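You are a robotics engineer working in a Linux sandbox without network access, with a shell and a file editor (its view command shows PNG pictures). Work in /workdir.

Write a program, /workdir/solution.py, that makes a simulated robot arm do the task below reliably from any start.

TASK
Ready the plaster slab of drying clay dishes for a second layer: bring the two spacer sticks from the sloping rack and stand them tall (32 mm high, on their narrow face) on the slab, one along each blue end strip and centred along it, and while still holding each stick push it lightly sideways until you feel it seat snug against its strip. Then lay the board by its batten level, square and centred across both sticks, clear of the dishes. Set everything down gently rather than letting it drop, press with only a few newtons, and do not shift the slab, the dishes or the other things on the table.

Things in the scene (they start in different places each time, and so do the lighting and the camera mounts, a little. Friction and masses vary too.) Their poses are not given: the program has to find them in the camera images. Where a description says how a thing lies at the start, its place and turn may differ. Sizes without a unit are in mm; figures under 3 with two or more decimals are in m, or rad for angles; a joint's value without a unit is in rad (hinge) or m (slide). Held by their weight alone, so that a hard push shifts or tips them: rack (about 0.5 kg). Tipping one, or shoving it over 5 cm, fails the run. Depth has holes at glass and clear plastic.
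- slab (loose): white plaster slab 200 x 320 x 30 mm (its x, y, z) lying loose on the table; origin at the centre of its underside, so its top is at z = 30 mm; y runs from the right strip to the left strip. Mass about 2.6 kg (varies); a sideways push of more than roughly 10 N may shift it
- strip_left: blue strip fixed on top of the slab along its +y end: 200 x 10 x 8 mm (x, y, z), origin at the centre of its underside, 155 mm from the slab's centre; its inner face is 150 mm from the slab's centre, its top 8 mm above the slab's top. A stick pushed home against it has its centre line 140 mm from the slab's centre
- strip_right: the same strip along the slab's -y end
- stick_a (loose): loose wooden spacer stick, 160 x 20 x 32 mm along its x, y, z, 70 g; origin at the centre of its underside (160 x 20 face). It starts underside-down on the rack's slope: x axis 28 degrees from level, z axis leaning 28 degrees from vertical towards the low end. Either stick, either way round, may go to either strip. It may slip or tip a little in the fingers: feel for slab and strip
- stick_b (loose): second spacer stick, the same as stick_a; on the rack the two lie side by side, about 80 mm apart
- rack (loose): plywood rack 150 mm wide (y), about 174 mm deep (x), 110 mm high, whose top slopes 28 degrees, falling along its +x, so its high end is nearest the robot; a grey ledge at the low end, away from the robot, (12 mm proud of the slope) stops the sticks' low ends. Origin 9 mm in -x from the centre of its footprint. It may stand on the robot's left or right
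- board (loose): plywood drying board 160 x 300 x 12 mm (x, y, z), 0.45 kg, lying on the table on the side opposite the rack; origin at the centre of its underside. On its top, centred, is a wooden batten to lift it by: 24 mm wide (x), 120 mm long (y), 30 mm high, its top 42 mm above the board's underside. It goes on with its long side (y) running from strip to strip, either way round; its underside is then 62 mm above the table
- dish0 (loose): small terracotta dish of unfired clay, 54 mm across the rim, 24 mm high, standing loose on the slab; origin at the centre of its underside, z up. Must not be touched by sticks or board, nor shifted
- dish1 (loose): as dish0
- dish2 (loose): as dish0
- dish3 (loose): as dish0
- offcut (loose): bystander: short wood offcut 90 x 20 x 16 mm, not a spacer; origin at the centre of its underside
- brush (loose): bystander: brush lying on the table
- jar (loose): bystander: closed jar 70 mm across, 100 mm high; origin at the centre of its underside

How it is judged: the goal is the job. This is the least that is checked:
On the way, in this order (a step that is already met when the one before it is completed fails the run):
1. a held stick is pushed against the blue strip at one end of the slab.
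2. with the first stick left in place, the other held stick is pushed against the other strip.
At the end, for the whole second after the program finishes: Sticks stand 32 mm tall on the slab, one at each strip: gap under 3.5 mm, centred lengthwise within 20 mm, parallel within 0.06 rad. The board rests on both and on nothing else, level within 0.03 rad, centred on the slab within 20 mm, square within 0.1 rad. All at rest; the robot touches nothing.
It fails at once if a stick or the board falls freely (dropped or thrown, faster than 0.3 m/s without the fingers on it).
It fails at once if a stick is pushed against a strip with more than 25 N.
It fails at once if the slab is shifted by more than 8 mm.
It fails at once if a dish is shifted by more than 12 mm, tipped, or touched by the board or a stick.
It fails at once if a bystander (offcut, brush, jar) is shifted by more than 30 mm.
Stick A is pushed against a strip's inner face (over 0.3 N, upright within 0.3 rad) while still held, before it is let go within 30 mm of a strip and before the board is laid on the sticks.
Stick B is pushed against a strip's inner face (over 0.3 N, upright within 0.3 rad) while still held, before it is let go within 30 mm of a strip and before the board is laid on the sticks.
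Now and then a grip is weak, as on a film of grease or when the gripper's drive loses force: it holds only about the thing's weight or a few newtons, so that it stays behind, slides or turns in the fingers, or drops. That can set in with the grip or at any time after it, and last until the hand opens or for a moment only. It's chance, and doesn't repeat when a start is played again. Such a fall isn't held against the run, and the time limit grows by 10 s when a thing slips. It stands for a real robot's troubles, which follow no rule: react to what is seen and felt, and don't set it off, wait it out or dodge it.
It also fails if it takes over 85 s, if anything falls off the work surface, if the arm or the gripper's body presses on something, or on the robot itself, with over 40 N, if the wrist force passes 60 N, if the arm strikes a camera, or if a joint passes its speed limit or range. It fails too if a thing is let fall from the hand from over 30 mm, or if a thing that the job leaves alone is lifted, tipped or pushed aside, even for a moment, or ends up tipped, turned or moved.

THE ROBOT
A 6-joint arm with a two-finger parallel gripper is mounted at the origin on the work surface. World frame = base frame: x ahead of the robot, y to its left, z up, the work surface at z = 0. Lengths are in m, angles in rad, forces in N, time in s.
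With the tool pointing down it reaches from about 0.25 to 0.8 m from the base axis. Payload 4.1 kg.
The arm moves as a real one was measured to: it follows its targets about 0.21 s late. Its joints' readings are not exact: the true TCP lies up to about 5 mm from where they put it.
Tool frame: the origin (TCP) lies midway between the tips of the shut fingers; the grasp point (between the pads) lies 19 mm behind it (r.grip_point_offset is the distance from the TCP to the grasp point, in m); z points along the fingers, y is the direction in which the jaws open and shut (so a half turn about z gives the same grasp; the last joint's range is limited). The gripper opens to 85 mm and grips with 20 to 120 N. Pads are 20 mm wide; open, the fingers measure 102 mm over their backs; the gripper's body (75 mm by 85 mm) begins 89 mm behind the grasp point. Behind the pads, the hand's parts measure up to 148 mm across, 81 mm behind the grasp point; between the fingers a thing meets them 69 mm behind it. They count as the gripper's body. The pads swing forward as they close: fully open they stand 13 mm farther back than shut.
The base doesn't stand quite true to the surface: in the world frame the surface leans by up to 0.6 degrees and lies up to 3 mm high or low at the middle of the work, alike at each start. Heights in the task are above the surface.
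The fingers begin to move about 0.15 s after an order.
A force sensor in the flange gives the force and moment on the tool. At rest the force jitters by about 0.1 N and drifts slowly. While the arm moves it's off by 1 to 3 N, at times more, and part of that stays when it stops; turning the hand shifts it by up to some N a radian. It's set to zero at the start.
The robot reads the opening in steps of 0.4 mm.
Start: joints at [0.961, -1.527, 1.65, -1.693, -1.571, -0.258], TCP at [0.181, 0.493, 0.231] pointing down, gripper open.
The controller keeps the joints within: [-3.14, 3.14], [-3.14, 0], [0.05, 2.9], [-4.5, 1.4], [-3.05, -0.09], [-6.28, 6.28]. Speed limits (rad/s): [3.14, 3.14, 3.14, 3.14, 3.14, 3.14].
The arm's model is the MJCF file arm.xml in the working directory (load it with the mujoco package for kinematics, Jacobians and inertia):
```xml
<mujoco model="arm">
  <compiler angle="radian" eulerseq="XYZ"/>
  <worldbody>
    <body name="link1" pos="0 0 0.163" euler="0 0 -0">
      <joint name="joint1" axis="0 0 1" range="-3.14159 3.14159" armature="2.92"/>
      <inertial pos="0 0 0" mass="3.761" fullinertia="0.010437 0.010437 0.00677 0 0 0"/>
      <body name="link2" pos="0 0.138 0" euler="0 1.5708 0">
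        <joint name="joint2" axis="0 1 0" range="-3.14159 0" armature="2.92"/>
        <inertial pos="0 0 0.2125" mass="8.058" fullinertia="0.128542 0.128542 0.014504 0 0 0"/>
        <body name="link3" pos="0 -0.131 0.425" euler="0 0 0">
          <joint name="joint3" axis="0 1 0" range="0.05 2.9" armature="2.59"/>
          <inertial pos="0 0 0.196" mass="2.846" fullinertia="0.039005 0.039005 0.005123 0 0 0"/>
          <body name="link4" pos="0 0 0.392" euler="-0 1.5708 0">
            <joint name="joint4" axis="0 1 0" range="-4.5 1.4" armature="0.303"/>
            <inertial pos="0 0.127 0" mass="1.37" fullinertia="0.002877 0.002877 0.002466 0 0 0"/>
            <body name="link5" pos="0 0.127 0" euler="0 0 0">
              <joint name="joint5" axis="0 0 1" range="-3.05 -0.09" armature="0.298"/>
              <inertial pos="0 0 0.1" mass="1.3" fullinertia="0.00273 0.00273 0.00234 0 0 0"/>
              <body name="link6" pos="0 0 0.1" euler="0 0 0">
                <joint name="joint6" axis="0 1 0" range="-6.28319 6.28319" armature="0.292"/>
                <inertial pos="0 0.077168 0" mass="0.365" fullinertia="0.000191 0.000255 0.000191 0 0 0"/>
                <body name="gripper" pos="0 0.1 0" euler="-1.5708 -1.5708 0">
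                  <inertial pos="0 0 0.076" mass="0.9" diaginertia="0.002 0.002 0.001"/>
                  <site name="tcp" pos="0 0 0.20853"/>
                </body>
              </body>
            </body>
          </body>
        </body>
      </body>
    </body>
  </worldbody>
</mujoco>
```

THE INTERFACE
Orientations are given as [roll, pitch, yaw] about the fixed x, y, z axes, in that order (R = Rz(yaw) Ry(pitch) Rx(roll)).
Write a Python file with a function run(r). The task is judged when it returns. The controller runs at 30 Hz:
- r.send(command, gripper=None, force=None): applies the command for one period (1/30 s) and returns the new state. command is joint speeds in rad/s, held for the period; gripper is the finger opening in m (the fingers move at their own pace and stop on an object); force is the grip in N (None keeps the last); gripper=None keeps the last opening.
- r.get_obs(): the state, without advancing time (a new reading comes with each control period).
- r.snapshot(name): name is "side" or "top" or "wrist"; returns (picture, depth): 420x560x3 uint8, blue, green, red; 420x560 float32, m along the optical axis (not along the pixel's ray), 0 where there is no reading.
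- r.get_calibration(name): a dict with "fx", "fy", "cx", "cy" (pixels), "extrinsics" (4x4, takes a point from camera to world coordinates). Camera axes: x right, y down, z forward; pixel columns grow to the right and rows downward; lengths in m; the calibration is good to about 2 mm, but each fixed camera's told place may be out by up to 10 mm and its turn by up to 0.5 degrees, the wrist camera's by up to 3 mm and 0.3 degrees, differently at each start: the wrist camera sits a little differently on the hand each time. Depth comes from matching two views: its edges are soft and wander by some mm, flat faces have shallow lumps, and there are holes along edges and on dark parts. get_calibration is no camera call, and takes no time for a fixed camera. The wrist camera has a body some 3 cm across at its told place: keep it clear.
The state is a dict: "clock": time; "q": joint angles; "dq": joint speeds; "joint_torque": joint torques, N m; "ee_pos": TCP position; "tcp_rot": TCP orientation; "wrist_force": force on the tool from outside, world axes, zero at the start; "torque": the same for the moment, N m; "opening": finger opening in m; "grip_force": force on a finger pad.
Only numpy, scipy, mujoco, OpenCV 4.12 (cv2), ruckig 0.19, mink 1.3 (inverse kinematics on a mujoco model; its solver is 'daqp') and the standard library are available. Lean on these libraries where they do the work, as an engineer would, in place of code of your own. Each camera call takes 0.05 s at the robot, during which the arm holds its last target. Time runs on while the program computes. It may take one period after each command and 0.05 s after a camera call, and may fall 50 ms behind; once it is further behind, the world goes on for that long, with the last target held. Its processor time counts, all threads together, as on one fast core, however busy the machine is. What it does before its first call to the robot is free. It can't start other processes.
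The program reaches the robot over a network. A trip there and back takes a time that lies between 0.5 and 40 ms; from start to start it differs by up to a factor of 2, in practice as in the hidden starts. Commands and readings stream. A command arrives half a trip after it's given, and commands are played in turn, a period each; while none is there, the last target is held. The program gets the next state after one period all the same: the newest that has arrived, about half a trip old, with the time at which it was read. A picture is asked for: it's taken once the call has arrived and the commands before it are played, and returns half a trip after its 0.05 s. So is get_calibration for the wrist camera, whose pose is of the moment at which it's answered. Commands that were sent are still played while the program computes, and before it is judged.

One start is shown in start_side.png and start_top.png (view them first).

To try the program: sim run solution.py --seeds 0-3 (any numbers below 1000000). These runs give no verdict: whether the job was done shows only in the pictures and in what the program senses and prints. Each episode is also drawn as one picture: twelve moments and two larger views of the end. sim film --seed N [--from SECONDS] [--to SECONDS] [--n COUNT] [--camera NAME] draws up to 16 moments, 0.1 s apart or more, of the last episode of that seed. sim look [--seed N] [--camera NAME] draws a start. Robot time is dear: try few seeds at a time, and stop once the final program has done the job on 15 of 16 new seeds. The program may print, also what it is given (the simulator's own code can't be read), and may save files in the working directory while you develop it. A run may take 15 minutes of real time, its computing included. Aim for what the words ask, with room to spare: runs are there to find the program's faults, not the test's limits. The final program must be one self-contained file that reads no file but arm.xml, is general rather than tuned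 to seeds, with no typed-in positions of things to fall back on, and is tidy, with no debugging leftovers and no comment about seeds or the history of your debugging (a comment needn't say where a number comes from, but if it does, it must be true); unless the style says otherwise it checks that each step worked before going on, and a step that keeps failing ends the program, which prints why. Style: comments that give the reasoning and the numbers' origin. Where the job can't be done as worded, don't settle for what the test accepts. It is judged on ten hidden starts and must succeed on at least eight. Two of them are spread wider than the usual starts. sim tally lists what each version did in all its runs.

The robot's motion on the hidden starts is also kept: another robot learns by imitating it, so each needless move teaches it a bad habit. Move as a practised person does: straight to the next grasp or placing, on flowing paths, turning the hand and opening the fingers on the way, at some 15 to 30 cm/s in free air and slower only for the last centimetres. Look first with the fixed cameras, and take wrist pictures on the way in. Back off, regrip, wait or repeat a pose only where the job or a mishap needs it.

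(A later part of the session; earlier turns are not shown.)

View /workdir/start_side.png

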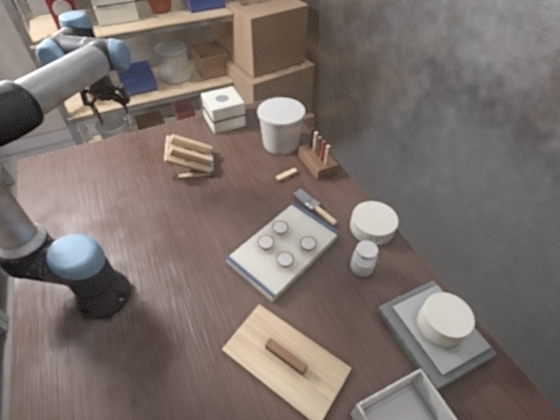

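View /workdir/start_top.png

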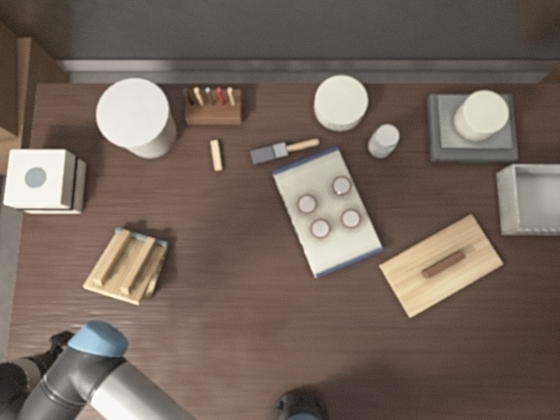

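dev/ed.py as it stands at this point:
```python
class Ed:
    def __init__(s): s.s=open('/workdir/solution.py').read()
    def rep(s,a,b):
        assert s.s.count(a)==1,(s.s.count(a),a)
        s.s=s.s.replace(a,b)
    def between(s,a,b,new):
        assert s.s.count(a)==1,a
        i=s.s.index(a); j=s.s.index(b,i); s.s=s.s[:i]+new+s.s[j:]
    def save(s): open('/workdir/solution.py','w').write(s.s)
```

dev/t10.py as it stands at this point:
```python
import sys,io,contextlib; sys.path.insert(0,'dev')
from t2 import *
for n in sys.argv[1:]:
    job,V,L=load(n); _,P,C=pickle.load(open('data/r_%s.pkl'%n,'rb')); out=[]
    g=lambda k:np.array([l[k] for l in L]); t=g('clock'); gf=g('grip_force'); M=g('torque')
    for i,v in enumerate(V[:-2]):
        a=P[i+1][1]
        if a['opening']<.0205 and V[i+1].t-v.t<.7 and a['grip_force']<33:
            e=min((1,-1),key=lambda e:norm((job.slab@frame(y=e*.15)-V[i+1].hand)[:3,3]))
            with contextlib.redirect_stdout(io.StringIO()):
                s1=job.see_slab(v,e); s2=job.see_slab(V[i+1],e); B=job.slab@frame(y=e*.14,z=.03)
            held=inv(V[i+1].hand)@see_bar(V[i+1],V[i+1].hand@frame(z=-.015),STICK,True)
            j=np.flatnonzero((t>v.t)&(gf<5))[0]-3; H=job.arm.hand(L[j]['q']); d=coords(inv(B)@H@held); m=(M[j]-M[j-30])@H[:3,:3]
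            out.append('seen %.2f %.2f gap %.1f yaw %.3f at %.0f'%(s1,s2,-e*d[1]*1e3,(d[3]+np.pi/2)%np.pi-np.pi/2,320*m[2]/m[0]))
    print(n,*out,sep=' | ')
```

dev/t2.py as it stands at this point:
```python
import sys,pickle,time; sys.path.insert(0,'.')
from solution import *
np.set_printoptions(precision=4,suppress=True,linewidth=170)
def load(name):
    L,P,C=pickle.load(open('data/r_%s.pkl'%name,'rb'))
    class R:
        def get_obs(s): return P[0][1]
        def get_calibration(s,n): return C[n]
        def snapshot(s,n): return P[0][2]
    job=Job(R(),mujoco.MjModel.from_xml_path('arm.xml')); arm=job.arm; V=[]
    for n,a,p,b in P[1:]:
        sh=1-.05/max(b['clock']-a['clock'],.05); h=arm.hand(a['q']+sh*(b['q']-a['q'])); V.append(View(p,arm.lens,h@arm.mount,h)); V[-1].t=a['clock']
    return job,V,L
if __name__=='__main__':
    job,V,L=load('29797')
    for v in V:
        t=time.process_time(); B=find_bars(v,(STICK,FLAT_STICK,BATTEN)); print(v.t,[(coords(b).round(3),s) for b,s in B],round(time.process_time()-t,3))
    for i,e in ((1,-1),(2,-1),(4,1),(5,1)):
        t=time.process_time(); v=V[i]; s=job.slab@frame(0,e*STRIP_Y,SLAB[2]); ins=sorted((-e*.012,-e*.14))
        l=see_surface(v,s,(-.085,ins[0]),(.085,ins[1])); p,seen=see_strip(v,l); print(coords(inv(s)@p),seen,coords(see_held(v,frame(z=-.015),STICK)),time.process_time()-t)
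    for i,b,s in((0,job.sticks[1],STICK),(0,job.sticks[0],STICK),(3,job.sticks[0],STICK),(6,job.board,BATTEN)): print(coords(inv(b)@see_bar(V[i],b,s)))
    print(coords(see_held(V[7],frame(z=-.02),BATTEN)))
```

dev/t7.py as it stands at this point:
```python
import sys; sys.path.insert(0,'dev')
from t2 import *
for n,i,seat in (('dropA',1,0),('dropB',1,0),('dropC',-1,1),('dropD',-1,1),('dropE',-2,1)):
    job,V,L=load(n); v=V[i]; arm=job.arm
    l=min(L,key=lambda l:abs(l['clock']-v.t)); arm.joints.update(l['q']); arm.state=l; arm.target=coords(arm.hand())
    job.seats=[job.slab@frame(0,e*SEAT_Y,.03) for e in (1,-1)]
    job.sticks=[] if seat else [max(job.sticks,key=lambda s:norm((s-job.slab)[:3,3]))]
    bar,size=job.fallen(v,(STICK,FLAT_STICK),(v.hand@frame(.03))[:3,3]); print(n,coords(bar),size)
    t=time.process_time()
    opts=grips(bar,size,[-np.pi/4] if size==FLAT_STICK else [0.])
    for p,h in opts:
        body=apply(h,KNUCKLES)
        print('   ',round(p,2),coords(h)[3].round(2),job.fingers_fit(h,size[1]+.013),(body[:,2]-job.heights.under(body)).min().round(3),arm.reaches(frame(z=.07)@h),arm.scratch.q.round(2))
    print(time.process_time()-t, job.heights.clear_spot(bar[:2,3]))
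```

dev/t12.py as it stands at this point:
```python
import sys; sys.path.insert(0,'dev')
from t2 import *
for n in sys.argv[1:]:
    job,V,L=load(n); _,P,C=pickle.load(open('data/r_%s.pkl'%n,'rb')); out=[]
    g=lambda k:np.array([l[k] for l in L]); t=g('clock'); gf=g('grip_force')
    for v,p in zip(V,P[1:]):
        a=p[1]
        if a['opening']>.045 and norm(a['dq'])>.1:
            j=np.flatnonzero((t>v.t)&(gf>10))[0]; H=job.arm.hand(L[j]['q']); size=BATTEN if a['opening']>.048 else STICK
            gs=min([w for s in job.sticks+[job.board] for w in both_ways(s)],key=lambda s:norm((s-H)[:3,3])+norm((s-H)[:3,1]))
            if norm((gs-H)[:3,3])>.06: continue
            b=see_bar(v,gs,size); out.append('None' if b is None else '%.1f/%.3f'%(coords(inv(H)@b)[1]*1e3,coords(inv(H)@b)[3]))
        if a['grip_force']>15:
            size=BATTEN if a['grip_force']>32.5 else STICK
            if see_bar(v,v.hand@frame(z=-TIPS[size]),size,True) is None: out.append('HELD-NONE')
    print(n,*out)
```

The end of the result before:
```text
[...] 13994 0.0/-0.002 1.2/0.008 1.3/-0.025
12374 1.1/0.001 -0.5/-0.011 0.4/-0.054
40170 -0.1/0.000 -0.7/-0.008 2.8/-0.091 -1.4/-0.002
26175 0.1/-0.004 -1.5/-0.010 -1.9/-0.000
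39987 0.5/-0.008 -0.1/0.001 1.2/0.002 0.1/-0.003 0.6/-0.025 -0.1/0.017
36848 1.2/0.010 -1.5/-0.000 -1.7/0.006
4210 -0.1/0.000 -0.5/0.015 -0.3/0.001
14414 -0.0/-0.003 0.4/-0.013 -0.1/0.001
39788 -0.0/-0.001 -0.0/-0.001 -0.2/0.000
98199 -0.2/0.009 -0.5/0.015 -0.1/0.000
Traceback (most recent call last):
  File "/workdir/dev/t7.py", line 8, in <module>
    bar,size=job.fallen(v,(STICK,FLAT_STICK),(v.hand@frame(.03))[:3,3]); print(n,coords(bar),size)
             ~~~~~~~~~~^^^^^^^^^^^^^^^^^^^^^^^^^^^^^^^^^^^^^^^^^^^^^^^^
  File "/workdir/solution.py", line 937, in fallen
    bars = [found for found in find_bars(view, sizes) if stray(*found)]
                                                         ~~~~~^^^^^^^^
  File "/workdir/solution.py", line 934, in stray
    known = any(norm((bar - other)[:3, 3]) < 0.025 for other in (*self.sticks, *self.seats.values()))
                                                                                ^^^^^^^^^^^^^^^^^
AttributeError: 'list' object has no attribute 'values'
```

```bash
cd /workdir; sed -i 's/job.seats=\[job.slab@frame(0,e\*SEAT_Y,.03) for e in (1,-1)\]/job.seats={e:job.slab@frame(0,e*SEAT_Y,.03) for e in (1,-1)}/; s/^    t=time.process_time()$/    continue/' dev/t7.py; python dev/t7.py | grep drop; wc solution.py; sed -n 215,640p solution.py
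```

```bash
cd /workdir; sed -n '640,$p' solution.py
```

```text
dropA [ 0.4385 -0.2803  0.0008  2.8008  0.0084 -0.    ] (0.16, 0.02, 0.032)
dropB [ 0.506  -0.3192  0.0013 -3.1124  0.006  -0.0001] (0.16, 0.02, 0.032)
dropC [ 0.5583  0.2233  0.003   3.106   0.0057 -0.    ] (0.16, 0.032, 0.02)
dropD [ 0.5398  0.3142  0.0023 -2.8539  0.0142  0.    ] (0.16, 0.032, 0.02)
 1005  6654 52063 solution.py
        """The nearest place in easy reach with 0.11 m of bare table all round it."""
        room = cv2.distanceTransform((self.height < 0.008).astype(np.uint8), cv2.DIST_L2, 3) * self.CELL
        spots = np.argwhere(room > 0.11) * self.CELL + self.LOW
        spots = spots[(np.abs(norm(spots, axis=1) - 0.46) < 0.10) & (spots[:, 0] > 0.2)]
        if not len(spots):
            raise Failure("there is no clear place on the table to turn a stick over")
        return spots[np.argmin(norm(spots - near[:2], axis=1))]

    def patch(self, pose, half, cell):
        """The map resampled on a grid along the axes of pose."""
        xs, ys = (np.arange(-round(h / cell), round(h / cell) + 1) * cell for h in half)
        corner = (pose[:2, :2] @ (xs[0], ys[0]) + pose[:2, 3] - self.LOW) / self.CELL
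        warp = np.c_[pose[1::-1, 1::-1] * cell / self.CELL, corner[::-1]]  # OpenCV puts columns first
        return xs, ys, cv2.warpAffine(self.height, warp, (len(ys), len(xs)),
                                      flags=cv2.INTER_LINEAR | cv2.WARP_INVERSE_MAP)

    def find(self, name, shape, size, levels):
        """Pose of the best match to a shape, searched coarse to fine over the whole table.

        Contours at a few levels are compared rather than heights, so that a tall neighbour
        costs no more than a low one. Half a turn of yaws is enough: slab and board are
        symmetric, and the rack's slope falls away from the robot.
        """
        def contours(height):
            return cv2.merge([np.clip((height - level) / 0.006 + 0.5, 0, 1).astype(np.float32)
                              for level in levels])

        half = np.array(size[:2]) / 2 + 0.016  # with a rim of bare table
        best = frame(*(self.LOW + self.HIGH) / 2)
        for reach, cell, spread, count in ((0.65, 0.012, 85, 18), (0.016, 0.004, 8, 7), (0.008, 0.002, 2, 7)):
            xs, ys, _ = self.patch(best, half, cell)
            model = contours(shape(xs[:, None], ys))
            matches = []
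            for turn in np.radians(np.linspace(-spread, spread, count)):
                pose = best @ frame(yaw=turn)
                us, vs, height = self.patch(pose, half + reach, cell)
                misfit, _, (j, i), _ = cv2.minMaxLoc(cv2.matchTemplate(contours(height), model, cv2.TM_SQDIFF))
                matches.append((misfit / model.sum(), pose @ frame(us[i] - xs[0], vs[j] - ys[0])))
            misfit, best = min(matches, key=lambda match: match[0])
        if misfit > 0.6:  # true matches measure under 0.3; bare table gives 1
            raise Failure(f"the top camera does not show the {name}")
        return best


def block(x, y, size):
    return size[2] * ((np.abs(x) < size[0] / 2) & (np.abs(y) < size[1] / 2))


def slab_shape(x, y):
    return block(x, y, SLAB)


def board_shape(x, y):
    return np.maximum(block(x, y, BOARD), block(x, y, BATTEN))


def rack_shape(x, y):
    return block(x, y, RACK) * (1 - (x + RACK[0] / 2) * np.tan(SLOPE) / RACK[2])


def sticks_on_rack(heights, rack):
    """Rough poses of the two sticks: the ridge on each half of the slope."""
    xs, ys, height = heights.patch(rack, (0.050, 0.066), 0.002)
    ridge = cv2.blur((height - rack_shape(xs[:, None], 0 * ys)).mean(0)[None], (9, 1))[0]
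    # A stick resting on the ledge has its middle 92 mm down the slope (from wrist depth).
    middle = rack @ frame(-RACK[0] / 2, 0, RACK[2], pitch=SLOPE) @ frame(0.092)
    return [middle @ frame(y=ys[half][np.argmax(ridge[half])]) for half in (ys < -0.015, ys > 0.015)]


def see_bar(view, guess, size, at_hand=False):
    """Pose of a bar near a guess, from its top face; None if it is not there.

    It is sought 35 mm to either side, which is under half the sticks' spacing on the rack; a bar
    at_hand, between the fingers, only as far as the pads.
    """
    length, width, top = size
    spread = width / 2 + 0.007 if at_hand else 0.035
    points = view.points(guess, (-length / 2 - 0.04, -0.06, top - 0.05), (length / 2 + 0.04, 0.06, top + 0.04))
    in_hand = apply(inv(view.hand) @ guess, points)
    fingers = (np.abs(in_hand[:, 0]) < 0.024) & (in_hand[:, 2] > -0.005)
    x, y, z = points.T

    # The crest of each 10 mm slice gives a first line, whatever the bar's pitch.
    crest = []
    for middle in np.arange(0.015 - length / 2, length / 2 - 0.01, 0.010):
        part = (np.abs(x - middle) < 0.005) & (np.abs(y) < spread)
        if part.sum() > 60 and not fingers[part].any():
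            level = np.percentile(z[part], 90)
            crest.append((middle, np.median(y[part & (z > level - 0.004)]), level))
    if len(crest) < 3:
        return None
    along, across, up = np.transpose(crest)
    side, level = siegelslopes(across, along), siegelslopes(up, along)
    for _ in range(2):
        off = np.abs(y - np.polyval(side, x))
        level_with = (np.abs(z - np.polyval(level, x)) < 0.003) & ~fingers
        face = level_with & (off < width / 2 + 0.005)
        core = face & (off < width / 2 - 0.004)  # depth edges are soft over about 4 mm
        if core.sum() < 150:
            return None
        level = np.polyfit(x[core], z[core], 1)
        # Only 5 mm slices that show the bar's full width tell where its middle is; a finger may
        # hide part of the others. A uniform band is sqrt(12) standard deviations wide.
        slices = (x[face] // 0.005 - x[face].min() // 0.005).astype(int)
        count = np.maximum(np.bincount(slices), 1)
        along, across, square = (np.bincount(slices, values) / count for values in (x[face], y[face], y[face] ** 2))
        full = np.abs(np.sqrt(12 * np.abs(square - across ** 2)) - width) < 0.0045
        if full.sum() < 5:
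            return None
        side = (np.polyfit(along[full], across[full], 1) if np.ptp(along[full]) > 0.060
                else (0.0, np.median(across[full])))  # too short a piece to give a direction
    if (level_with & (off < width / 2 + 0.015)).sum() > 1.2 * face.sum():
        return None  # it does not stand proud of what is beside it

    line = frame(0, side[1], level[1], np.arctan(side[0]), -np.arctan(level[0]))
    ends = np.percentile(x[core], (0.5, 99.5)) / line[0, 0]
    # Only an end with empty air beyond it is a real one; soft edges shorten each by 2 mm.
    middles = [end + sign * (0.002 - length / 2) for end, sign in zip(ends, (-1, 1))
               if view.sees_past(apply(guess @ line, np.array([end + sign * 0.010, 0, 0])))]
    if not middles:  # keep the guess, as far as the part in sight allows
        middles = [np.clip(0.0, ends[1] - length / 2, ends[0] + length / 2)]
    if np.ptp(middles) > 0.015 or np.ptp(ends) > length + 0.010:
        return None
    return guess @ line @ frame(np.mean(middles), z=-top)


def see_surface(view, pose, low, high):
    """The pose moved onto the flat surface seen within the xy range low..high of it."""
    points = view.points(pose, (*low, -0.014), (*high, 0.014))[::5]
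    if len(points) < 400:
        return None
    slope_x, slope_y, height = robust_fit(points[:, :2], points[:, 2], (0.004, 0.002, 0.0015))
    return pose @ frame(z=height, pitch=-slope_x, roll=slope_y)


def see_strip(view, guess):
    """Pose of the blue strip near a guess lying on the slab's top, and the length clearly seen.

    Colour edges are much sharper than depth edges. The picture is resampled at half the strip's
    height, where its silhouette is centred on it from any viewpoint.
    """
    xs, ys = np.arange(-0.140, 0.140, 0.001), np.arange(-0.040, 0.040, 0.0005)
    grid = np.dstack([*np.meshgrid(xs, ys, indexing="ij"), np.full((len(xs), len(ys)), STRIP[2] / 2)])
    where = view.pixels(apply(guess, grid)).astype(np.float32)
    nearer = (view.in_frame(guess)[..., 2] > 2 * STRIP[2]) & (view.depth > 0)  # hand, stick, dishes
    blind = cv2.remap(cv2.dilate(nearer.astype(np.uint8), np.ones((5, 5), np.uint8)), where, None,
                      cv2.INTER_NEAREST, borderValue=1) > 0
    image = cv2.remap(view.image, where, None, cv2.INTER_LINEAR).astype(np.float32)
    blueness = np.where(blind, -255, image[..., 0] - image[..., 2])
    if blind.all():
        return guess, 0.0
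    # Edges lie at half contrast, taken across each row since the hand's shadow dims the blue.
    ground, peak = np.median(blueness[~blind]), blueness.max(1, keepdims=True)
    blue = (blueness > (ground + peak) / 2) & (peak > max(ground + 25, 10))
    count, labels, stats, _ = cv2.connectedComponentsWithStats(blue.astype(np.uint8))
    if count < 2:
        return guess, 0.0
    blue = labels == 1 + np.argmax(stats[1:, cv2.CC_STAT_AREA])
    width = blue.sum(1) * 0.0005
    # The held stick's colour bleeds over the edge next to it, so each edge counts only where
    # there is 3 mm of clear view beyond it. Seen from aside, a side face widens the silhouette.
    near_blind = cv2.dilate(blind.astype(np.uint8), np.ones((1, 13), np.uint8)) > 0
    eye = (inv(guess) @ view.camera)[:3, 3]
    half = STRIP[1] / 2 + STRIP[2] / 2 * abs(eye[1] / eye[2])
    edges = []
    for sign, column in ((-1, blue.argmax(1)), (1, len(ys) - 1 - blue[:, ::-1].argmax(1))):
        clear = (width > 0.005) & (width < 2 * half + 0.005) & ~near_blind[np.arange(len(xs)), column]
        edges.append((xs[clear], ys[column[clear]] - sign * half))
    seen = max(len(along) for along, _ in edges) * 0.001
    if seen < 0.008:
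        return guess, 0.0
    slope, offset = np.mean([robust_fit(along, middle, (0.004, 0.001, 0.0006)) if seen > 0.050
                             else (0.0, np.median(middle))  # too short a piece to give a direction
                             for along, middle in edges if len(along) * 0.001 > 0.8 * seen], axis=0)
    # A real end has the drop off the slab beyond it; others are made by glare or by the hand.
    centres = [end - sign * STRIP[0] / 2 for end, sign in zip(xs[width > 0.004][[0, -1]], (-1, 1))
               if abs(end - sign * STRIP[0] / 2) < 0.030
               and view.sees_past(apply(guess, np.array([end + sign * 0.006, slope * end + offset, STRIP[2] / 2])))]
    centre = np.mean(centres) if centres else 0.0
    return guess @ frame(centre, slope * centre + offset, yaw=np.arctan(slope)), seen


def find_bars(view, sizes):
    """(pose, size) of every whole bar in a picture, however it lies: flat patches of its size."""
    cloud, upward = view.tops
    count, labels, stats, _ = cv2.connectedComponentsWithStats(upward.astype(np.uint8), connectivity=4)
    bars = []
    for label in range(1, count):
        if not 300 < stats[label, cv2.CC_STAT_AREA] < 20000:
            continue
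        points = cloud[labels == label].astype(float)
        along, _, up = np.linalg.svd(points - points.mean(0), full_matrices=False)[2]
        up *= np.sign(up[2])
        face = frame(*points.mean(0))
        face[:3, :3] = np.column_stack([along, np.cross(up, along), up])
        length, width, _ = np.ptp(apply(inv(face), points), axis=0)
        if abs(coords(face)[5]) < 0.2:  # so narrow a face gives its roll only to about 0.1 rad
            face = frame(*coords(face)[:5])
        for size in sizes:
            if -0.022 < length - size[0] < 0.012 and width < size[1] + 0.008:
                bar = see_bar(view, face @ frame(z=-size[2]), size)
                if bar is not None:
                    bars.append((bar, size))
                    break
    return bars


# ------------------------------------------------------------------------------------ motion

def stroke(change, speed=0.30, accel=0.7):
    """Per-period steps of a jerk-limited move. A radian counts as 0.2 m, so 1.5 rad/s at most."""
    length = max(norm(change[:3]), 0.2 * norm(change[3:]), 1e-5)
    request, path = ruckig.InputParameter(1), ruckig.Trajectory(1)
    request.target_position, request.max_velocity = [length], [speed]
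    request.max_acceleration, request.max_jerk = [accel], [5 * accel]
    ruckig.Ruckig(1).calculate(request, path)
    times = np.linspace(0, path.duration, int(np.ceil(path.duration / DT)) + 1)
    return np.outer(np.diff([path.at_time(t)[0][0] for t in times]) / length, change)


class Arm:
    """Streams a plan of small steps in coords(). Strokes that overlap in time simply add up,
    which rounds the corners and lets a correction join a move that is under way."""

    def __init__(self, r, model):
        self.r = r
        self.state = r.get_obs()
        self.joints = mink.Configuration(model, self.state["q"])  # the controller's target
        self.scratch = mink.Configuration(model, self.state["q"])
        self.task = mink.FrameTask("tcp", "site", position_cost=1.0, orientation_cost=0.3)
        self.limits = [mink.ConfigurationLimit(model)]
        self.target = coords(self.hand())
        self.plan = np.zeros((0, 6))
        self.order = {}
        self.grasp = None  # state and target at the moment the fingers took hold
        self.loads = deque(maxlen=12)  # recent forces and moments
        self.view = None  # the latest wrist picture
        self.lens = r.get_calibration("wrist")
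        self.mount = inv(self.hand()) @ self.lens["extrinsics"]

    def hand(self, q=None):
        self.scratch.update(self.state["q"] if q is None else q)
        return self.scratch.get_transform_frame_to_world("tcp", "site").as_matrix() @ TOOL_FLIP

    def goal(self):
        return self.target + self.plan.sum(0)

    def solve(self, joints, hand, rounds=2):
        self.task.set_target(mink.SE3.from_matrix(hand @ TOOL_FLIP))
        for _ in range(rounds):
            joints.integrate_inplace(mink.solve_ik(joints, [self.task], 1.0, "daqp", 1e-6, limits=self.limits), 1.0)
        return joints.q

    def wrist_at(self, hand):
        """Where the three wrist joints would be, or None if the pose needs a nearly straight or
        tightly folded elbow. The way there is traced so as to stay in the same posture."""
        self.scratch.update(self.joints.q)
        for pose in np.linspace(self.target, coords(hand, self.target[3]), 6)[1:]:
            self.solve(self.scratch, frame(*pose), 1)
        q = self.solve(self.scratch, hand)
        if 0.7 < q[2] < 2.5 and norm((self.hand(q) - hand)[:3, 3]) < 0.002:
            return np.array([self.scratch.data.body(link).xpos for link in ("link4", "link5", "link6")])
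        return None

    def add(self, steps, start=0):
        missing = max(0, start + len(steps) - len(self.plan))
        self.plan = np.vstack([self.plan, np.zeros((missing, 6))])
        self.plan[start:start + len(steps)] += steps

    def aim(self, hand, periods):
        """Bend the plan to end at another pose, with a minimum-jerk stroke that starts now."""
        change = coords(hand, self.goal()[3]) - self.goal()
        periods = max(periods, len(stroke(change, accel=2.0)))  # a large change needs longer
        t = np.linspace(0, 1, periods + 1)
        self.add(np.outer(np.diff(t ** 3 * (10 - 15 * t + 6 * t * t)), change))

    def fingers(self, opening, force=None):
        self.order = {"gripper": opening, "force": force}
        self.grasp = None

    def close(self, width, force):
        """Close on something `width` wide. Returns whether the grip is firm.

        The last millimetres are ordered at a third of the fingers' own speed, so that they do
        not knock, and the hand rises by the 0.4 mm that the pads swing forward as they squeeze.
        """
        for opening in np.r_[[0.006] * 4, np.arange(0.0045, -0.005, -0.0015)] + width:
            self.fingers(opening, force)
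            self.step(UP * 0.0001 * (opening < width + 0.0005))
        self.fingers(0.0, force)
        for _ in range(15):
            self.step()
            if self.state["grip_force"] > 0.8 * force and abs(self.state["opening"] - width) < 0.006:
                self.grasp = self.state, self.target
                return True
        return False

    def halt(self):
        """Brake the move under way, and rise rather than run on down."""
        if len(self.plan):
            self.plan = np.outer(np.linspace(1, 0, 8), self.plan[0] * (1 - UP))
            self.add(np.tile(UP * max(self.state["ee_pos"][2] - self.target[2], 0) / 3, (3, 1)))
            self.add(stroke(UP * 0.02))

    def watch_grip(self):
        """Raise a mishap if the thing is lost, or if the grip gives before it has left its place."""
        state, target = self.grasp
        if self.state["opening"] < state["opening"] - 0.004:
            raise Mishap("it slipped out of the fingers", self.state["ee_pos"])
        if self.state["grip_force"] < state["grip_force"] / 2 and norm(self.state["ee_pos"] - state["ee_pos"]) < 0.002:
            self.plan = np.tile((target - self.target) / 2, (2, 1))
            self.grasp = None
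            self.wait(LAG)
            raise Mishap("the grip went weak")

    def step(self, extra=0.0):
        self.target = self.target + self.plan[:1].sum(0) + extra
        self.plan = self.plan[1:]
        before = self.joints.q
        speeds = (self.solve(self.joints, frame(*self.target)) - before) / DT
        speeds *= 2.6 / max(np.abs(speeds).max(), 2.6)  # the joints' limit is 3.14 rad/s
        self.joints.update(before + speeds * DT)
        self.state = self.r.send(speeds, **self.order)
        self.loads.append(np.r_[self.state["wrist_force"], self.state["torque"]])
        if self.grasp:
            self.watch_grip()

    def follow(self, left=0):
        while len(self.plan) > left:
            self.step()

    def wait(self, periods):
        for _ in range(periods):
            self.step()

    def look(self):
        """A wrist picture, also in motion: it is taken 0.05 s before the state that follows it."""
        before = self.r.get_obs()
        picture = self.r.snapshot("wrist")
        self.state = after = self.r.get_obs()
        share = 1 - 0.05 / max(after["clock"] - before["clock"], 0.05)
        hand = self.hand(before["q"] + share * (after["q"] - before["q"]))
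        self.view = View(picture, self.lens, hand @ self.mount, hand)
        return self.view

    def feel(self, motion, speed, reach, touching):
        """Finish the plan, then creep along `motion` (the change of coords() per metre) for up to
        `reach`, until touching(periods crept). Returns whether it touched."""
        for crept in range(-len(self.plan), int(reach / speed / DT)):
            self.step(motion * speed * DT * (crept >= 0))
            if touching(crept):
                # The target runs ahead of the arm; taking back most of that lead stops the
                # force from growing any further and leaves a light pressure.
                self.plan = self.plan[:0]
                scale = np.r_[1, 1, 1, STICK[0] / 2, 0, 0] ** 2  # a turn counts by what a stick's end travels
                lead = (self.target - coords(self.hand(), self.target[3])) @ (scale * motion) / (motion @ (scale * motion))
                self.step(-0.8 * lead * motion)
                return True
        return False

    def touch_down(self, speed, reach, force):
        """Lower until the support pushes back with `force`.

        Contact is as stiff as 20 N/mm and the arm runs on for 0.1 s, so each mm/s adds about
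        2 N. The sensor wanders by newtons after a move, so force counts as a rise over the last
        third of a second; a looser test against the starting value catches an early touch.
        """
        start = np.median([load[2] for load in self.loads])

        def touching(crept):
            lift = np.array(self.loads)[:, 2]
            return lift[-1] - start > force + 3 or (crept > LAG and lift[-1] - np.median(lift[:6]) > force)

        return self.feel(-UP, speed, reach, touching)

    def push(self, motion, speed, reach, force, run_in):
        """Slide sideways until stopped by `force` more than the friction felt after `run_in`.

        The force is read from the moment, which drifts far less. Returns how far along the
        hand's x axis the contact lies, or None if there was none.
        """
        axes, origin, sliding = self.hand()[:3, :3], self.state["ee_pos"], self.loads[-1][3:]
        sense = -np.sign(motion[:3] @ axes[:, 1])
        moment = np.zeros(3)

        def touching(_):
            nonlocal sliding, moment
            if norm(self.state["ee_pos"] - origin) < run_in:
                sliding = self.loads[-1][3:]
            moment = (self.loads[-1][3:] - sliding) @ axes
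            # Pushed with more than about its grip force, a weak hand would let the stick roll over.
            return sense * moment[0] / LEVER > np.clip(0.5 * self.state["grip_force"], 0.8, force)

        return LEVER * moment[2] / moment[0] if self.feel(motion, speed, reach, touching) else None


# ----------------------------------------------------------------------------------- the job

def grips(bar, size, leans, offsets=(0.0, -0.02, 0.02, -0.04, 0.04, -0.065, 0.065)):
    """(penalty, hand pose) for ways to take a bar; square to it and in its middle is best."""
    return [(3 * abs(lean) + 100 * abs(offset),
             way @ frame(offset, 0, TIPS[size] + PAD_HALF * abs(np.sin(lean)), pitch=lean))
            for way in both_ways(bar) for lean in leans for offset in offsets]


class Job:
    def __init__(self, r, model):
        self.arm = Arm(r, model)
        lens = r.get_calibration("top")
        self.heights = heights = HeightMap(View(r.snapshot("top"), lens, lens["extrinsics"]))
        # The contour levels lie between each thing's own heights.
        self.slab = heights.find("slab", slab_shape, SLAB, (0.016, 0.070))
        self.board = heights.find("board", board_shape, BOARD, (0.006, 0.025))
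        self.rack = heights.find("rack", rack_shape, RACK, (0.015, 0.050, 0.085))
        self.sticks = sticks_on_rack(heights, self.rack)
        self.seats = {}  # pose of the stick seated at each end (+1 or -1) of the slab
        self.sticks_in_doubt = False
        self.last_seen = None  # where the thing being handled last lay free
        self.around = np.zeros((0, 3))  # points on whatever a fallen thing has come to lie beside

    def travel(self, hand, drop, load=np.zeros((0, 3))):
        """Plan one arc to a pose: up, across and down, overlapped as far as the height map allows.

        The last `drop` is straight down. Returns the number of periods left in the plan when
        the move across ends.
        """
Traceback (most recent call last):
  File "/workdir/dev/t7.py", line 8, in <module>
    bar,size=job.fallen(v,(STICK,FLAT_STICK),(v.hand@frame(.03))[:3,3]); print(n,coords(bar),size)
    ^^^^^^^^
TypeError: cannot unpack non-iterable NoneType object
```

```text
        """
        arm = self.arm
        start = arm.goal()
        goal = coords(hand, start[3])
        across = stroke((goal - start) * (1 - UP))
        done = np.cumsum(norm(across, axis=1)) / max(norm(across, axis=1).sum(), 1e-9)
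        route = start + np.cumsum(across, 0)
        inner = route[np.argmin(norm(route[:, :2], axis=1)), :2]
        if norm(inner) < 0.30:  # bow out round the base; the arm works from 0.25 m outward
            route[:, :2] += np.outer(4 * done * (1 - done), inner * (0.30 / norm(inner) - 1))

        swept = np.einsum("nij,kj->nki", Rotation.from_euler("ZYX", route[:, 3:]).as_matrix(), np.vstack([HAND, load]))
        needed = (self.heights.under(swept + route[:, None, :3]) + HEADROOM - swept[..., 2]).max(1)
        needed = np.maximum(needed, np.where(done > 0.5, goal[2] + drop, 0))
        moved = swept[..., :2] + route[:, None, :2]
        for end in (0, -1):  # within 2 mm of either end the hand is where it is meant to be
            needed[norm(moved - moved[end], axis=2).max(1) < 0.002] = -1
        cruise = max(needed.max() + 0.012, goal[2] + drop)  # the extra height rounds the corners
        route[:, 2] -= max(start[2] - cruise, 0) * done  # from higher up, slant down on the way

        lift = stroke(UP * max(cruise - start[2], 0), 0.25)
        sink = stroke(UP * (goal[2] - cruise), 0.20, 0.5)
        ticks = np.arange(len(route))
        risen = np.searchsorted(np.cumsum(lift[:, 2]), needed - start[2]) - ticks
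        to_sink = np.searchsorted(np.cumsum(-sink[::-1, 2]), needed - goal[2]) + ticks
        now = len(arm.plan)
        begin = now + risen.max(where=needed > start[2], initial=0)
        end = max(begin + to_sink.max() + 1, now + max(len(lift) - 5, 0) + len(sink))
        arm.add(lift, now)
        arm.add(np.diff(np.vstack([start, route]), axis=0), begin)
        arm.add(sink, end - len(sink))
        return len(arm.plan) - begin - len(route)

    def choose(self, options):
        """Index of the (penalty, hand pose) with least turning that is in reach and clear."""
        now = self.arm.goal()

        def effort(index):
            penalty, hand = options[index]
            # Half the base's swing is counted, to be sparing with both the hand and its joint.
            swing = np.arctan2(hand[1, 3], hand[0, 3]) - np.arctan2(now[1], now[0])
            return penalty + abs(coords(hand, now[3])[3] - now[3] - swing / 2)

        ranked = sorted(range(len(options)), key=effort)
        for margin, index in product((0.012, 0.0), ranked):  # a tight fit only if nothing else will do
            hand = options[index][1]
            body = apply(hand, KNUCKLES)
            if (body[:, 2] < self.heights.under(body, margin)).any():
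                continue
            # It must be in reach from 70 mm above as well, with 90 mm for the wrist's housings.
            wrist = self.arm.wrist_at(frame(z=0.07) @ hand)
            if wrist is not None and (wrist[:, 2] - 0.07 > self.heights.under(wrist) + 0.09).all():
                return index
        raise Failure("no pose of the hand is both in reach and clear of the other things")

    def fingers_fit(self, hand, opening):
        """Whether the open fingers (9 mm thick) can come straight down to this pose."""
        for above in np.arange(0, 0.06, 0.008) if len(self.around) else ():
            x, y, z = apply(inv(frame(z=above) @ hand), self.around).T
            if np.sum((np.abs(x) < PAD_HALF + 0.002) & (np.abs(y) < opening / 2 + 0.011) & (np.abs(z - 0.035) < 0.035)) > 3:
                return False
        return True

    def pick(self, bar, size, options, look=True):
        """Take a bar by the best of some grips. Returns its pose in the hand frame."""
        arm = self.arm
        wide, narrow = size[1] + JAW_ROOM, size[1] + JAW_ROOM / 2  # narrow if it fell beside something
        options = [option for option in options if self.fingers_fit(option[1], narrow)]
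        hand = options[self.choose(options)][1]
        bar = max(both_ways(bar), key=lambda way: way[:3, 1] @ hand[:3, 1])
        held = inv(hand) @ bar
        self.last_seen = bar
        if norm((arm.hand() - hand)[:3, 3]) > 0.008:  # else the fingers are still astride it
            descent = self.travel(hand, 0.070)
            arm.follow(descent + 24)  # by now the fingers are clear of what they last let go
            arm.fingers(wide if self.fingers_fit(hand, wide) else narrow)
            arm.follow(descent + 6)
            if look:
                # A look at speed is good to 4 mm, enough to get the fingers astride it...
                bar = see_bar(arm.look(), bar, size)
                if bar is None:
                    raise Mishap("it is not where it was expected")
                print("pick", np.round(coords(inv(self.last_seen) @ bar), 4), np.round(coords(held), 3))  # DEBUG
                arm.aim(bar @ inv(held), 12)
                arm.follow(7)
                # ...and one from close by centres them, so that closing does not shove it.
                closer = see_bar(arm.look(), bar, size, at_hand=True)
                print("fine", None if closer is None else np.round(coords(inv(bar) @ closer), 4))  # DEBUG
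                self.last_seen = bar = bar if closer is None else closer
        arm.aim(bar @ inv(held), 0)
        arm.follow()
        if not arm.close(size[1], GRIP[size]):
            raise Mishap("the fingers did not close firmly on it")
        return held

    def look_held(self, held, size):
        """Take a wrist picture and return the bar's pose in the hand, as it may have slid or turned."""
        view = self.arm.look()
        bar = see_bar(view, view.hand @ held, size, at_hand=True)
        print("held", None if bar is None else np.round(coords(inv(view.hand) @ bar), 4))  # DEBUG
        if bar is None:
            return held
        # The pads centre it, so what is seen of a sideways offset at the pads is the camera's error.
        x, y, z, yaw, pitch, _ = coords(inv(view.hand) @ bar)
        self.arm.mount = frame(y=x * yaw - y) @ self.arm.mount
        view.camera = view.hand @ self.arm.mount
        return frame(x, x * yaw, z, yaw, pitch)

    def confirm_down(self, held, size, place):
        """No support was felt, but a weak grip lets a thing ride up in the fingers unfelt: look."""
        expected = held
        held = self.look_held(held, size)
        if held[2, 3] - expected[2, 3] < 0.001 or (inv(place) @ self.arm.hand() @ held)[2, 3] > 0.002:
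            raise Failure("nothing is there to set the thing down on")
        return held

    def release(self, held, size):
        """Let go, and return the pose in which the bar is then seen to lie."""
        arm = self.arm
        self.last_seen = arm.hand() @ held
        arm.fingers(size[1] + JAW_ROOM)
        arm.wait(7)  # the fingers start after 0.15 s
        self.heights.mark(self.last_seen, size)
        self.around = self.around[:0]
        return see_bar(arm.look(), self.last_seen, size, at_hand=True)

    def pick_stick(self, stick, size):
        if size == FLAT_STICK:
            return self.turn_over(stick)
        # Square to the stick if the arm reaches that far; otherwise more upright.
        tilt = abs(coords(stick)[4])
        return self.pick(stick, STICK, grips(stick, STICK, np.linspace(-tilt, tilt, 9 if tilt > 0.1 else 1) * (tilt > 0.1)))

    def turn_over(self, stick):
        """Take a stick that lies flat so that it can stand tall.

        Rolling it would trap a finger under it. Instead it is stood on its end, with the hand
        swinging from 30 degrees one side to 60 the other, and taken again by its other faces.
        """
        arm, lean = self.arm, -np.pi / 6
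        held = self.pick(stick, FLAT_STICK, grips(stick, FLAT_STICK, [lean]))
        spot = self.heights.clear_spot(stick[:2, 3])

        def on_end(base, size):
            return base @ frame(z=size[0] / 2, pitch=np.pi / 2) @ frame(z=-size[2] / 2)

        bases = [frame(*spot, yaw=yaw) for yaw in np.arange(12) * np.pi / 6]
        base = bases[self.choose([(0, on_end(base, FLAT_STICK) @ inv(held)) for base in bases])]
        self.travel(frame(z=0.020) @ on_end(base, FLAT_STICK) @ inv(held), 0.02, outline(FLAT_STICK, held))
        arm.follow()
        held = self.look_held(held, FLAT_STICK)
        base = see_surface(arm.view, base, (-0.09, -0.09), (0.09, 0.09))
        if base is None:
            raise Failure("the table is not seen under the stick")
        arm.aim(frame(z=0.004) @ on_end(base, FLAT_STICK) @ inv(held), 15)
        arm.touch_down(0.002, 0.010, 1.2)
        base[:3, 3] = apply(arm.hand() @ held, np.array([STICK[0] / 2, 0, FLAT_STICK[2] / 2]))
        arm.fingers(FLAT_STICK[1] + JAW_ROOM)
        arm.wait(9)
        self.heights.mark(base, (STICK[2], STICK[2], STICK[0]))
        poses = [on_end(base @ frame(yaw=turn), STICK) for turn in (-np.pi / 2, np.pi / 2)]
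        options = [grips(pose, STICK, [lean])[0] for pose in poses]
        index = self.choose(options)
        return self.pick(poses[index], STICK, [options[index]], look=False)

    def see_slab(self, view, end):
        """Improve the slab's pose from the strip at one end. Returns the length of strip seen."""
        offset = frame(0, end * STRIP_Y, SLAB[2])
        inside = sorted((-end * 0.012, -end * 0.140))
        level = see_surface(view, self.slab @ offset, (-0.085, inside[0]), (0.085, inside[1]))
        if level is None:
            return 0.0
        strip, seen = see_strip(view, level)
        print("strip", np.round(coords(inv(self.slab @ offset) @ strip), 4), round(seen, 3))  # DEBUG
        self.slab = strip @ inv(offset)
        return seen

    def push_home(self, held, outward):
        """Push the held stick against its strip until it bears along its length."""
        arm = self.arm
        # Sideways the fingers give about 5 N/mm, so this peaks near 4 N; the slab holds 10 N.
        contact = arm.push(np.r_[outward, 0, 0, 0], 0.003, 0.007, 2.0, 0.0005)
        print("contact", contact)  # DEBUG
        if contact is None:
            return False
        along = (contact - held[0, 3]) / held[0, 0]
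        if abs(along) > 0.7 * STICK[0] / 2:
            # Only one end has met the strip: swing about that end until the other does.
            arm.wait(LAG)  # for the force to settle
            hand = arm.hand()
            pivot = apply(hand @ held, np.array([np.sign(along) * STICK[0] / 2, 0, 0]))
            turn = 1 / (np.cross(UP[:3], (hand @ held)[:3, 3] - pivot) @ outward)
            arm.push(turn * np.r_[np.cross(UP[:3], hand[:3, 3] - pivot), 1, 0, 0], 0.002, 0.003, 1.0, 0.0)
        return True

    def set_stick(self, stick, size, end):
        """Bring a stick to the strip at one end (+1 or -1) of the slab and seat it."""
        arm = self.arm
        held = self.pick_stick(stick, size)
        if not self.seats:
            self.see_slab(arm.view, end)  # on the way in the stick may hide the nearer strip

        def seat(gap=0.0, height=0.0):
            return self.slab @ frame(0, end * (SEAT_Y - gap), SLAB[2] + height)

        ways = both_ways(np.eye(4))
        way = ways[self.choose([(0, seat() @ way @ inv(held)) for way in ways])]

        # Come down 10 mm inside the seat and above the strip's top: from there the camera sees
        # stick, strip and slab in one picture, so its own mounting error drops out.
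        arm.follow(self.travel(seat(0.010, 0.018) @ way @ inv(held), 0.035, outline(STICK, held)) + 8)
        held = self.look_held(held, STICK)
        self.see_slab(arm.view, end)
        for retry in range(TRIES):
            arm.aim(seat(0.010 + 0.004 * retry, 0.014) @ way @ inv(held), 14)
            arm.follow(0 if retry else 3)
            held = self.look_held(held, STICK)
            if self.see_slab(arm.view, end) > 0.060:
                break
        else:
            raise Failure("the wrist camera does not show the blue strip")

        arm.aim(seat(0.003, 0.0015) @ way @ inv(held), 15)
        down = arm.touch_down(0.0015, 0.0045, 1.2)
        print("down", down, np.round(coords(inv(seat() @ way) @ arm.hand() @ held), 4), arm.state["clock"])  # DEBUG
        if not down:
            held = self.confirm_down(held, STICK, seat())
        arm.wait(3)
        snug = self.push_home(held, end * self.slab[:3, 1])
        print("side", snug, np.round(coords(inv(seat() @ way) @ arm.hand() @ held), 4), arm.state["clock"])  # DEBUG
        stick = self.release(held, STICK)
        if not (snug and lies_at(stick, seat(), STICK_SLACK)):
            raise Mishap("it did not end up snug against the strip")
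        self.seats[end] = seat()

    def carry_board(self, board, place):
        """Take the board by its batten and lay it down at a place."""
        arm = self.arm
        held = self.pick(board, BATTEN, grips(board, BATTEN, [0.0], [0.0]))
        if board is self.board:  # now known exactly, in case it has to be put back
            self.board = self.last_seen
        rests = both_ways(place)
        rest = rests[self.choose([(0, rest @ inv(held)) for rest in rests])]
        # Two looks on the way down, as it may slide in the fingers at any moment.
        arm.follow(self.travel(frame(z=0.008) @ rest @ inv(held), 0.025, outline(BOARD, held)) + 6)
        held = self.look_held(held, BATTEN)
        arm.aim(frame(z=0.008) @ rest @ inv(held), 12)
        arm.follow(2)
        held = self.look_held(held, BATTEN)
        arm.aim(frame(z=0.0018) @ rest @ inv(held), 14)
        down = arm.touch_down(0.002, 0.007, 3.0)  # most of its 4.4 N; the run-on takes the rest
        print("down", down, np.round(coords(inv(rest) @ arm.hand() @ held), 4), arm.state["clock"])  # DEBUG
        if not down:
            held = self.confirm_down(held, BATTEN, rest)
        if not lies_at(self.release(held, BATTEN), rest, BOARD_SLACK):
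            raise Mishap("it does not lie level and centred")

    def lay_board(self, board):
        """Lay the board across the two seated sticks."""
        # The board hides the slab, so it goes where the sticks were seen to be.
        left, right = self.seats[1][:3, 3], self.seats[-1][:3, 3]
        span = left - right
        yaw, pitch = np.arctan2(span[1], span[0]), -np.arcsin(span[2] / norm(span))
        place = frame(*(left + right) / 2, yaw, pitch) @ frame(z=STICK[2])
        if board is not self.board and lies_at(board, place, BOARD_SLACK):  # it slipped only as it was being set down
            return
        if (np.abs(apply(inv(self.slab), outline(BOARD, board))[:, :2]) < np.array(SLAB[:2]) / 2).all(1).any():
            # It has come down badly on the slab and may have knocked a stick: take it off and see.
            self.sticks_in_doubt = True
            self.carry_board(board, self.board)
            board = self.board
        if self.sticks_in_doubt:
            self.check_sticks()
        self.carry_board(board, place)

    def check_sticks(self):
        """Look at each seated stick and seat again any that has moved."""
        for end, seat in list(self.seats.items()):
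            above = [(0, way @ frame(-0.04, 0, 0.12)) for way in both_ways(seat)]
            self.travel(above[self.choose(above)][1], 0.0)
            self.arm.follow()
            self.arm.wait(LAG)
            self.heights.refresh(self.arm.look())
            if not lies_at(see_bar(self.arm.view, seat, STICK), seat, STICK_SLACK):
                self.last_seen = self.seats.pop(end)
                self.place_stick("A knocked stick", end, *self.search((STICK, FLAT_STICK), None))
        self.sticks_in_doubt = False

    def fallen(self, view, sizes, where):
        """The (pose, size) nearest `where` of a bar that does not belong there, or None."""
        def stray(bar, size):
            top = outline(size, bar @ frame(z=size[2]))
            new = np.median(top[:, 2] - self.heights.at_start[self.heights.cells(top)]) > 0.010
            near_old_place = min(norm((bar - place)[:2, 3]) for place in (self.rack, self.board)) < 0.10
            known = any(norm((bar - other)[:3, 3]) < 0.025 for other in (*self.sticks, *self.seats.values()))
            return (new or near_old_place) and not known

        bars = [found for found in find_bars(view, sizes) if stray(*found)]
        if not bars:
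            return None
        bar, size = min(bars, key=lambda found: norm(found[0][:2, 3] - where[:2]))
        if size == BATTEN:  # the board's broad face gives its lean far better than the batten does
            face = see_surface(view, bar @ frame(z=BOARD[2]), (-0.13, -0.07), (0.13, 0.07))
            bar = bar if face is None else face @ frame(z=-BOARD[2])
        tops = self.heights.refresh(view)
        x, y, _ = np.abs(apply(inv(bar), tops)).T
        self.around = tops[(y > size[1] / 2 + 0.003) & (y < 0.05) & (x < 0.15)]
        return bar, size

    def search(self, sizes, where):
        """Find the thing again after a mishap. Returns its pose and how it lies (its size)."""
        arm = self.arm
        arm.halt()
        arm.fingers(sizes[0][1] + JAW_ROOM)
        arm.follow()
        arm.wait(10)
        where = self.last_seen[:3, 3] if where is None else where
        if norm(where[:2] - self.last_seen[:2, 3]) < 0.04:  # most likely it just stayed behind
            arm.look()
            for size in sizes:
                bar = see_bar(arm.view, self.last_seen, size)
                if bar is not None:
                    return bar, size
        for shift in (-0.03, 0.11, -0.17):  # the first puts the spot mid-picture, clear of the fingers
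            self.travel(frame(*where[:2], 0.22, arm.goal()[3]) @ frame(shift), 0.0)
            arm.follow()
            found = self.fallen(arm.look(), sizes, where)
            if found:
                return found
        raise Failure("what slipped from the hand cannot be found")

    def persist(self, name, action, bar, size, sizes):
        """Do action(bar, size), finding the thing again and starting over after each mishap."""
        for tries_left in reversed(range(TRIES)):
            try:
                return action(bar, size)
            except Mishap as mishap:
                print(f"{name}, at {self.arm.state['clock']:.1f} s: {mishap}.")
                if tries_left:
                    bar, size = self.search(sizes, mishap.where)
                    print("found", np.round(coords(bar), 3), size)  # DEBUG
        raise Failure(f"{name.lower()} went wrong {TRIES} times")

    def place_stick(self, name, end, stick, size=STICK):
        self.persist(name, lambda *found: self.set_stick(*found, end), stick, size, (STICK, FLAT_STICK))

    def run(self):
        # The strip nearer the rack first: the second trip then ends on the board's side.
        self.sticks.sort(key=lambda stick: norm((stick - self.slab)[:3, 3]))
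        ends = sorted((1, -1), key=lambda end: norm((self.slab @ frame(y=end * STRIP_Y) - self.rack)[:3, 3]))
        for name, end in zip(("The first stick", "The second stick"), ends):
            self.place_stick(name, end, self.sticks.pop(0))
        self.persist("The board", lambda board, _: self.lay_board(board), self.board, BATTEN, (BATTEN,))
        self.arm.add(stroke(UP * max(0.15 - self.arm.goal()[2], 0), 0.20))  # some 45 mm clear of the batten
        self.arm.follow()
        self.arm.wait(LAG)


def run(r):
    model = mujoco.MjModel.from_xml_path("arm.xml")
    try:
        Job(r, model).run()
    except Failure as reason:
        print(f"Stopped: {reason}.")
    else:
        print("Both sticks are seated and the board lies on them.")
```

```bash
cd /workdir; python - <<'E'
import sys; sys.path.insert(0,'dev')
from ed import Ed
e=Ed()
e.between("def see_bar(","    points = view.points(guess",'''def see_bar(view, guess, size, rough=False):
    """Pose of a bar near a guess, from its top face; None if it is not there.

    A guess from an earlier wrist picture is right to a few mm. A rough one is given 35 mm to
    either side: more than the top camera's error, less than half the sticks' spacing.
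    """
    length, width, top = size
    spread = 0.035 if rough else width / 2 + 0.007
''')
e.s=e.s.replace(", at_hand=True)",")")
e.rep("bar = see_bar(arm.look(), bar, size)\n                if bar is None","bar = see_bar(arm.look(), bar, size, rough=not len(self.around))\n                if bar is None")
e.rep("bar = see_bar(arm.view, self.last_seen, size)","bar = see_bar(arm.view, self.last_seen, size, rough=True)")
e.between("    blueness = np.where(blind","    count, labels, stats, _ = cv2.connectedComponentsWithStats(blue",'''    if blind.all():
        return guess, 0.0
    blueness = np.where(blind, -255, image[..., 0] - image[..., 2])
    # Edges lie at half contrast, taken across each row since the hand's shadow dims the blue.
    # The strip's red is some 40 % below its blue, the rack's grey ledge's less than 20 %.
    ground, peak = np.median(blueness[~blind]), blueness.max(1, keepdims=True)
    vivid = (blueness > 0.22 * image[..., 0] + 4).any(1, keepdims=True)
    blue = (blueness > (ground + peak) / 2) & vivid
''')
e.rep('''        if norm((arm.hand() - hand)[:3, 3]) > 0.008:  # else the fingers are still astride it
''','''        apart = np.abs(coords(inv(hand) @ arm.hand()))
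        if apart[:3].max() > 0.008 or apart[3:].max() > 0.2:  # else the fingers are still astride it
''')
e.between("    def confirm_down","    def release",'''    def set_down(self, held, size, place, above, speed, force):
        """Glide to `above` a place and feel for the support. Returns the bar's pose in the hand."""
        arm = self.arm
        for retry in range(TRIES):
            arm.aim(frame(z=above) @ place @ inv(held), 15)
            felt = arm.touch_down(speed, above + 0.004, force)
            print("down", felt, np.round(coords(inv(place) @ arm.hand() @ held), 4), arm.state["clock"])  # DEBUG
            if felt and norm((arm.hand() @ held - place)[:3, 3]) < above + 0.001 * (1 + retry):
                return held
            # Felt too early, or not at all: it has probably moved in the fingers.
            before, held = held, self.look_held(held, size)
            if not felt and norm((arm.hand() @ held - place)[:3, 3]) < 0.002 < norm((held - before)[:3, 3]):
                return held  # it stands in its place, and a weak grip has let it ride up unfelt
        raise Failure("no support is felt where the thing is to be set down")

''')
e.between("        # Square to the stick if the arm","    def turn_over",'''        # The hand is square to the stick if the arm reaches that far, and otherwise more upright.
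        tilt = abs(coords(stick)[4])
        leans = np.linspace(-tilt, tilt, 9) if tilt > 0.1 else [0.0]
        return self.pick(stick, STICK, grips(stick, STICK, leans))

''')
e.rep('''        arm.aim(frame(z=0.004) @ on_end(base, FLAT_STICK) @ inv(held), 15)
        arm.touch_down(0.002, 0.010, 1.2)
''','''        held = self.set_down(held, FLAT_STICK, on_end(base, FLAT_STICK), 0.004, 0.002, 1.2)
''')
e.between("        arm.aim(seat(0.003, 0.0015)","        arm.wait(3)",'''        # Seen like that, heights come out within 1 mm and the gap within 2 mm.
        held = self.set_down(held, STICK, seat(0.003) @ way, 0.0015, 0.0015, 1.2)
''')
e.between("        arm.aim(frame(z=0.0018)","        if not lies_at(self.release",'''        held = self.set_down(held, BATTEN, rest, 0.0018, 0.002, 3.0)  # the run-on takes the rest of its 4.4 N
''')
e.rep('''        if not self.seats:
            self.see_slab(arm.view, end)  # on the way in the stick may hide the nearer strip
''','')
e.rep('''                self.last_seen = bar = bar if closer is None else closer
''','''                bar = bar if closer is None else closer
                self.register(self.last_seen, bar)
                self.last_seen = bar
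''')
e.rep('''    def pick(self, bar''','''    def register(self, guess, seen):
        """The top camera's error is mostly one shift, so the first close look corrects it all."""
        if not self.registered:
            shift = frame(*(seen - guess)[:2, 3])
            self.slab, self.board, self.rack = (shift @ pose for pose in (self.slab, self.board, self.rack))
            self.sticks = [shift @ stick for stick in self.sticks]
            self.registered = True

    def pick(self, bar''')
e.rep("        self.sticks_in_doubt = False\n        self.last_seen = None","        self.registered = False\n        self.sticks_in_doubt = False\n        self.last_seen = None")
e.rep('''        strip, seen = see_strip(view, level)
''','''        strip, seen = see_strip(view, level)
''')
e.save()
E
sed -i 's/,True)/)/g' dev/t10.py dev/t12.py; sed -i 's/b=see_bar(v,gs,size)/b=see_bar(v,gs,size,True)/' dev/t12.py
python dev/t7.py | grep drop; python dev/t10.py 38602 34988 13994 12374 40170 26175 36848 4210 14414 39788 98199 9143 21928 2>&1 | tail -13
python - <<'E'
import sys; sys.path.insert(0,'dev')
from t2 import *
for n in '38602 34988 13994 12374 40170 26175 36848 4210 14414 39788 98199 9143 21928 dropA 24875'.split():
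    job,V,L=load(n); v=V[0]
    def col(v,P):
        u=v.pixels(P).astype(np.float32)[None]; ok=(u[0,:,0]>3)&(u[0,:,0]<556)&(u[0,:,1]>3)&(u[0,:,1]<416)
        c=cv2.remap(v.image,u,None,cv2.INTER_LINEAR)[0][ok].astype(float); 
        return np.nan if len(c)<20 else round(np.percentile((c[:,0]-c[:,2]-4)/c[:,0],97),2)
    led=col(v,outline((.05,.14),job.rack@frame(.08,0,.03),.003))
    s=[col(u,outline((.05,.03),frame(*u.hand[:3,3]*[1,1,0],coords(u.hand)[3])@frame(.06,e*.025,.037),.002)) for u in V[1:5] for e in(1,-1) if u.hand[2,3]<.08]
    print(n,led,max(s,default=None))
E
```

```text
dropA [ 0.4385 -0.2803  0.0008  2.8008  0.0083 -0.    ] (0.16, 0.02, 0.032)
dropB [ 0.506  -0.3192  0.0013 -3.1124  0.006  -0.0001] (0.16, 0.02, 0.032)
dropC [ 0.5583  0.2233  0.003   3.106   0.0057 -0.    ] (0.16, 0.032, 0.02)
dropD [ 0.5398  0.3142  0.0023 -2.8539  0.0142  0.    ] (0.16, 0.032, 0.02)
dropE [ 0.6072 -0.1894  0.0015  2.9376  0.0071  0.0001] (0.16, 0.02, 0.032)
38602 | seen 0.14 0.03 gap -0.0 yaw -0.001 at -19 | seen 0.20 0.11 gap 0.3 yaw -0.009 at -87
34988 | seen 0.13 0.11 gap 0.1 yaw -0.003 at -74 | seen 0.19 0.03 gap 0.1 yaw -0.005 at 66
13994 | seen 0.00 0.10 gap 0.2 yaw 0.001 at -24 | seen 0.17 0.12 gap 0.2 yaw -0.002 at -10
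12374 | seen 0.13 0.04 gap -0.3 yaw 0.001 at -18 | seen 0.20 0.11 gap 0.1 yaw -0.009 at -68
40170 | seen 0.09 0.10 gap -0.0 yaw 0.000 at 19 | seen 0.20 0.13 gap -0.3 yaw -0.003 at 72
26175 | seen 0.07 0.11 gap 0.3 yaw 0.001 at 9 | seen 0.20 0.13 gap -0.6 yaw -0.001 at 44
36848 | seen 0.00 0.11 gap 1.0 yaw 0.005 at 53 | seen 0.19 0.09 gap -0.4 yaw -0.002 at 20
4210 | seen 0.09 0.05 gap -0.1 yaw 0.006 at -79 | seen 0.20 0.11 gap 1.0 yaw 0.007 at 58
14414 | seen 0.00 0.11 gap 0.8 yaw 0.003 at 17 | seen 0.18 0.12 gap 0.3 yaw -0.012 at 22
39788 | seen 0.07 0.12 gap 0.2 yaw 0.001 at 0 | seen 0.20 0.12 gap -0.5 yaw 0.003 at -28
98199 | seen 0.00 0.13 gap -0.1 yaw 0.007 at -86 | seen 0.20 0.12 gap 0.5 yaw 0.006 at 68
9143 | seen 0.17 0.12 gap 0.0 yaw -0.001 at -25 | seen 0.20 0.13 gap -0.2 yaw 0.002 at 12 | seen 0.05 0.06 gap -0.6 yaw 0.002 at -3
21928 | seen 0.00 0.12 gap -0.6 yaw 0.002 at -1 | seen 0.19 0.11 gap 1.1 yaw 0.006 at 54
38602 -0.02 0.31
34988 -0.14 0.29
13994 -0.18 0.25
12374 -0.01 0.34
40170 0.02 0.33
26175 0.0 0.35
36848 -0.01 0.33
4210 -0.01 0.25
14414 -0.02 0.38
39788 -0.02 0.32
98199 -0.01 0.33
9143 -0.38 0.37
21928 -0.01 0.33
dropA -0.02 None
24875 -0.02 0.32
```

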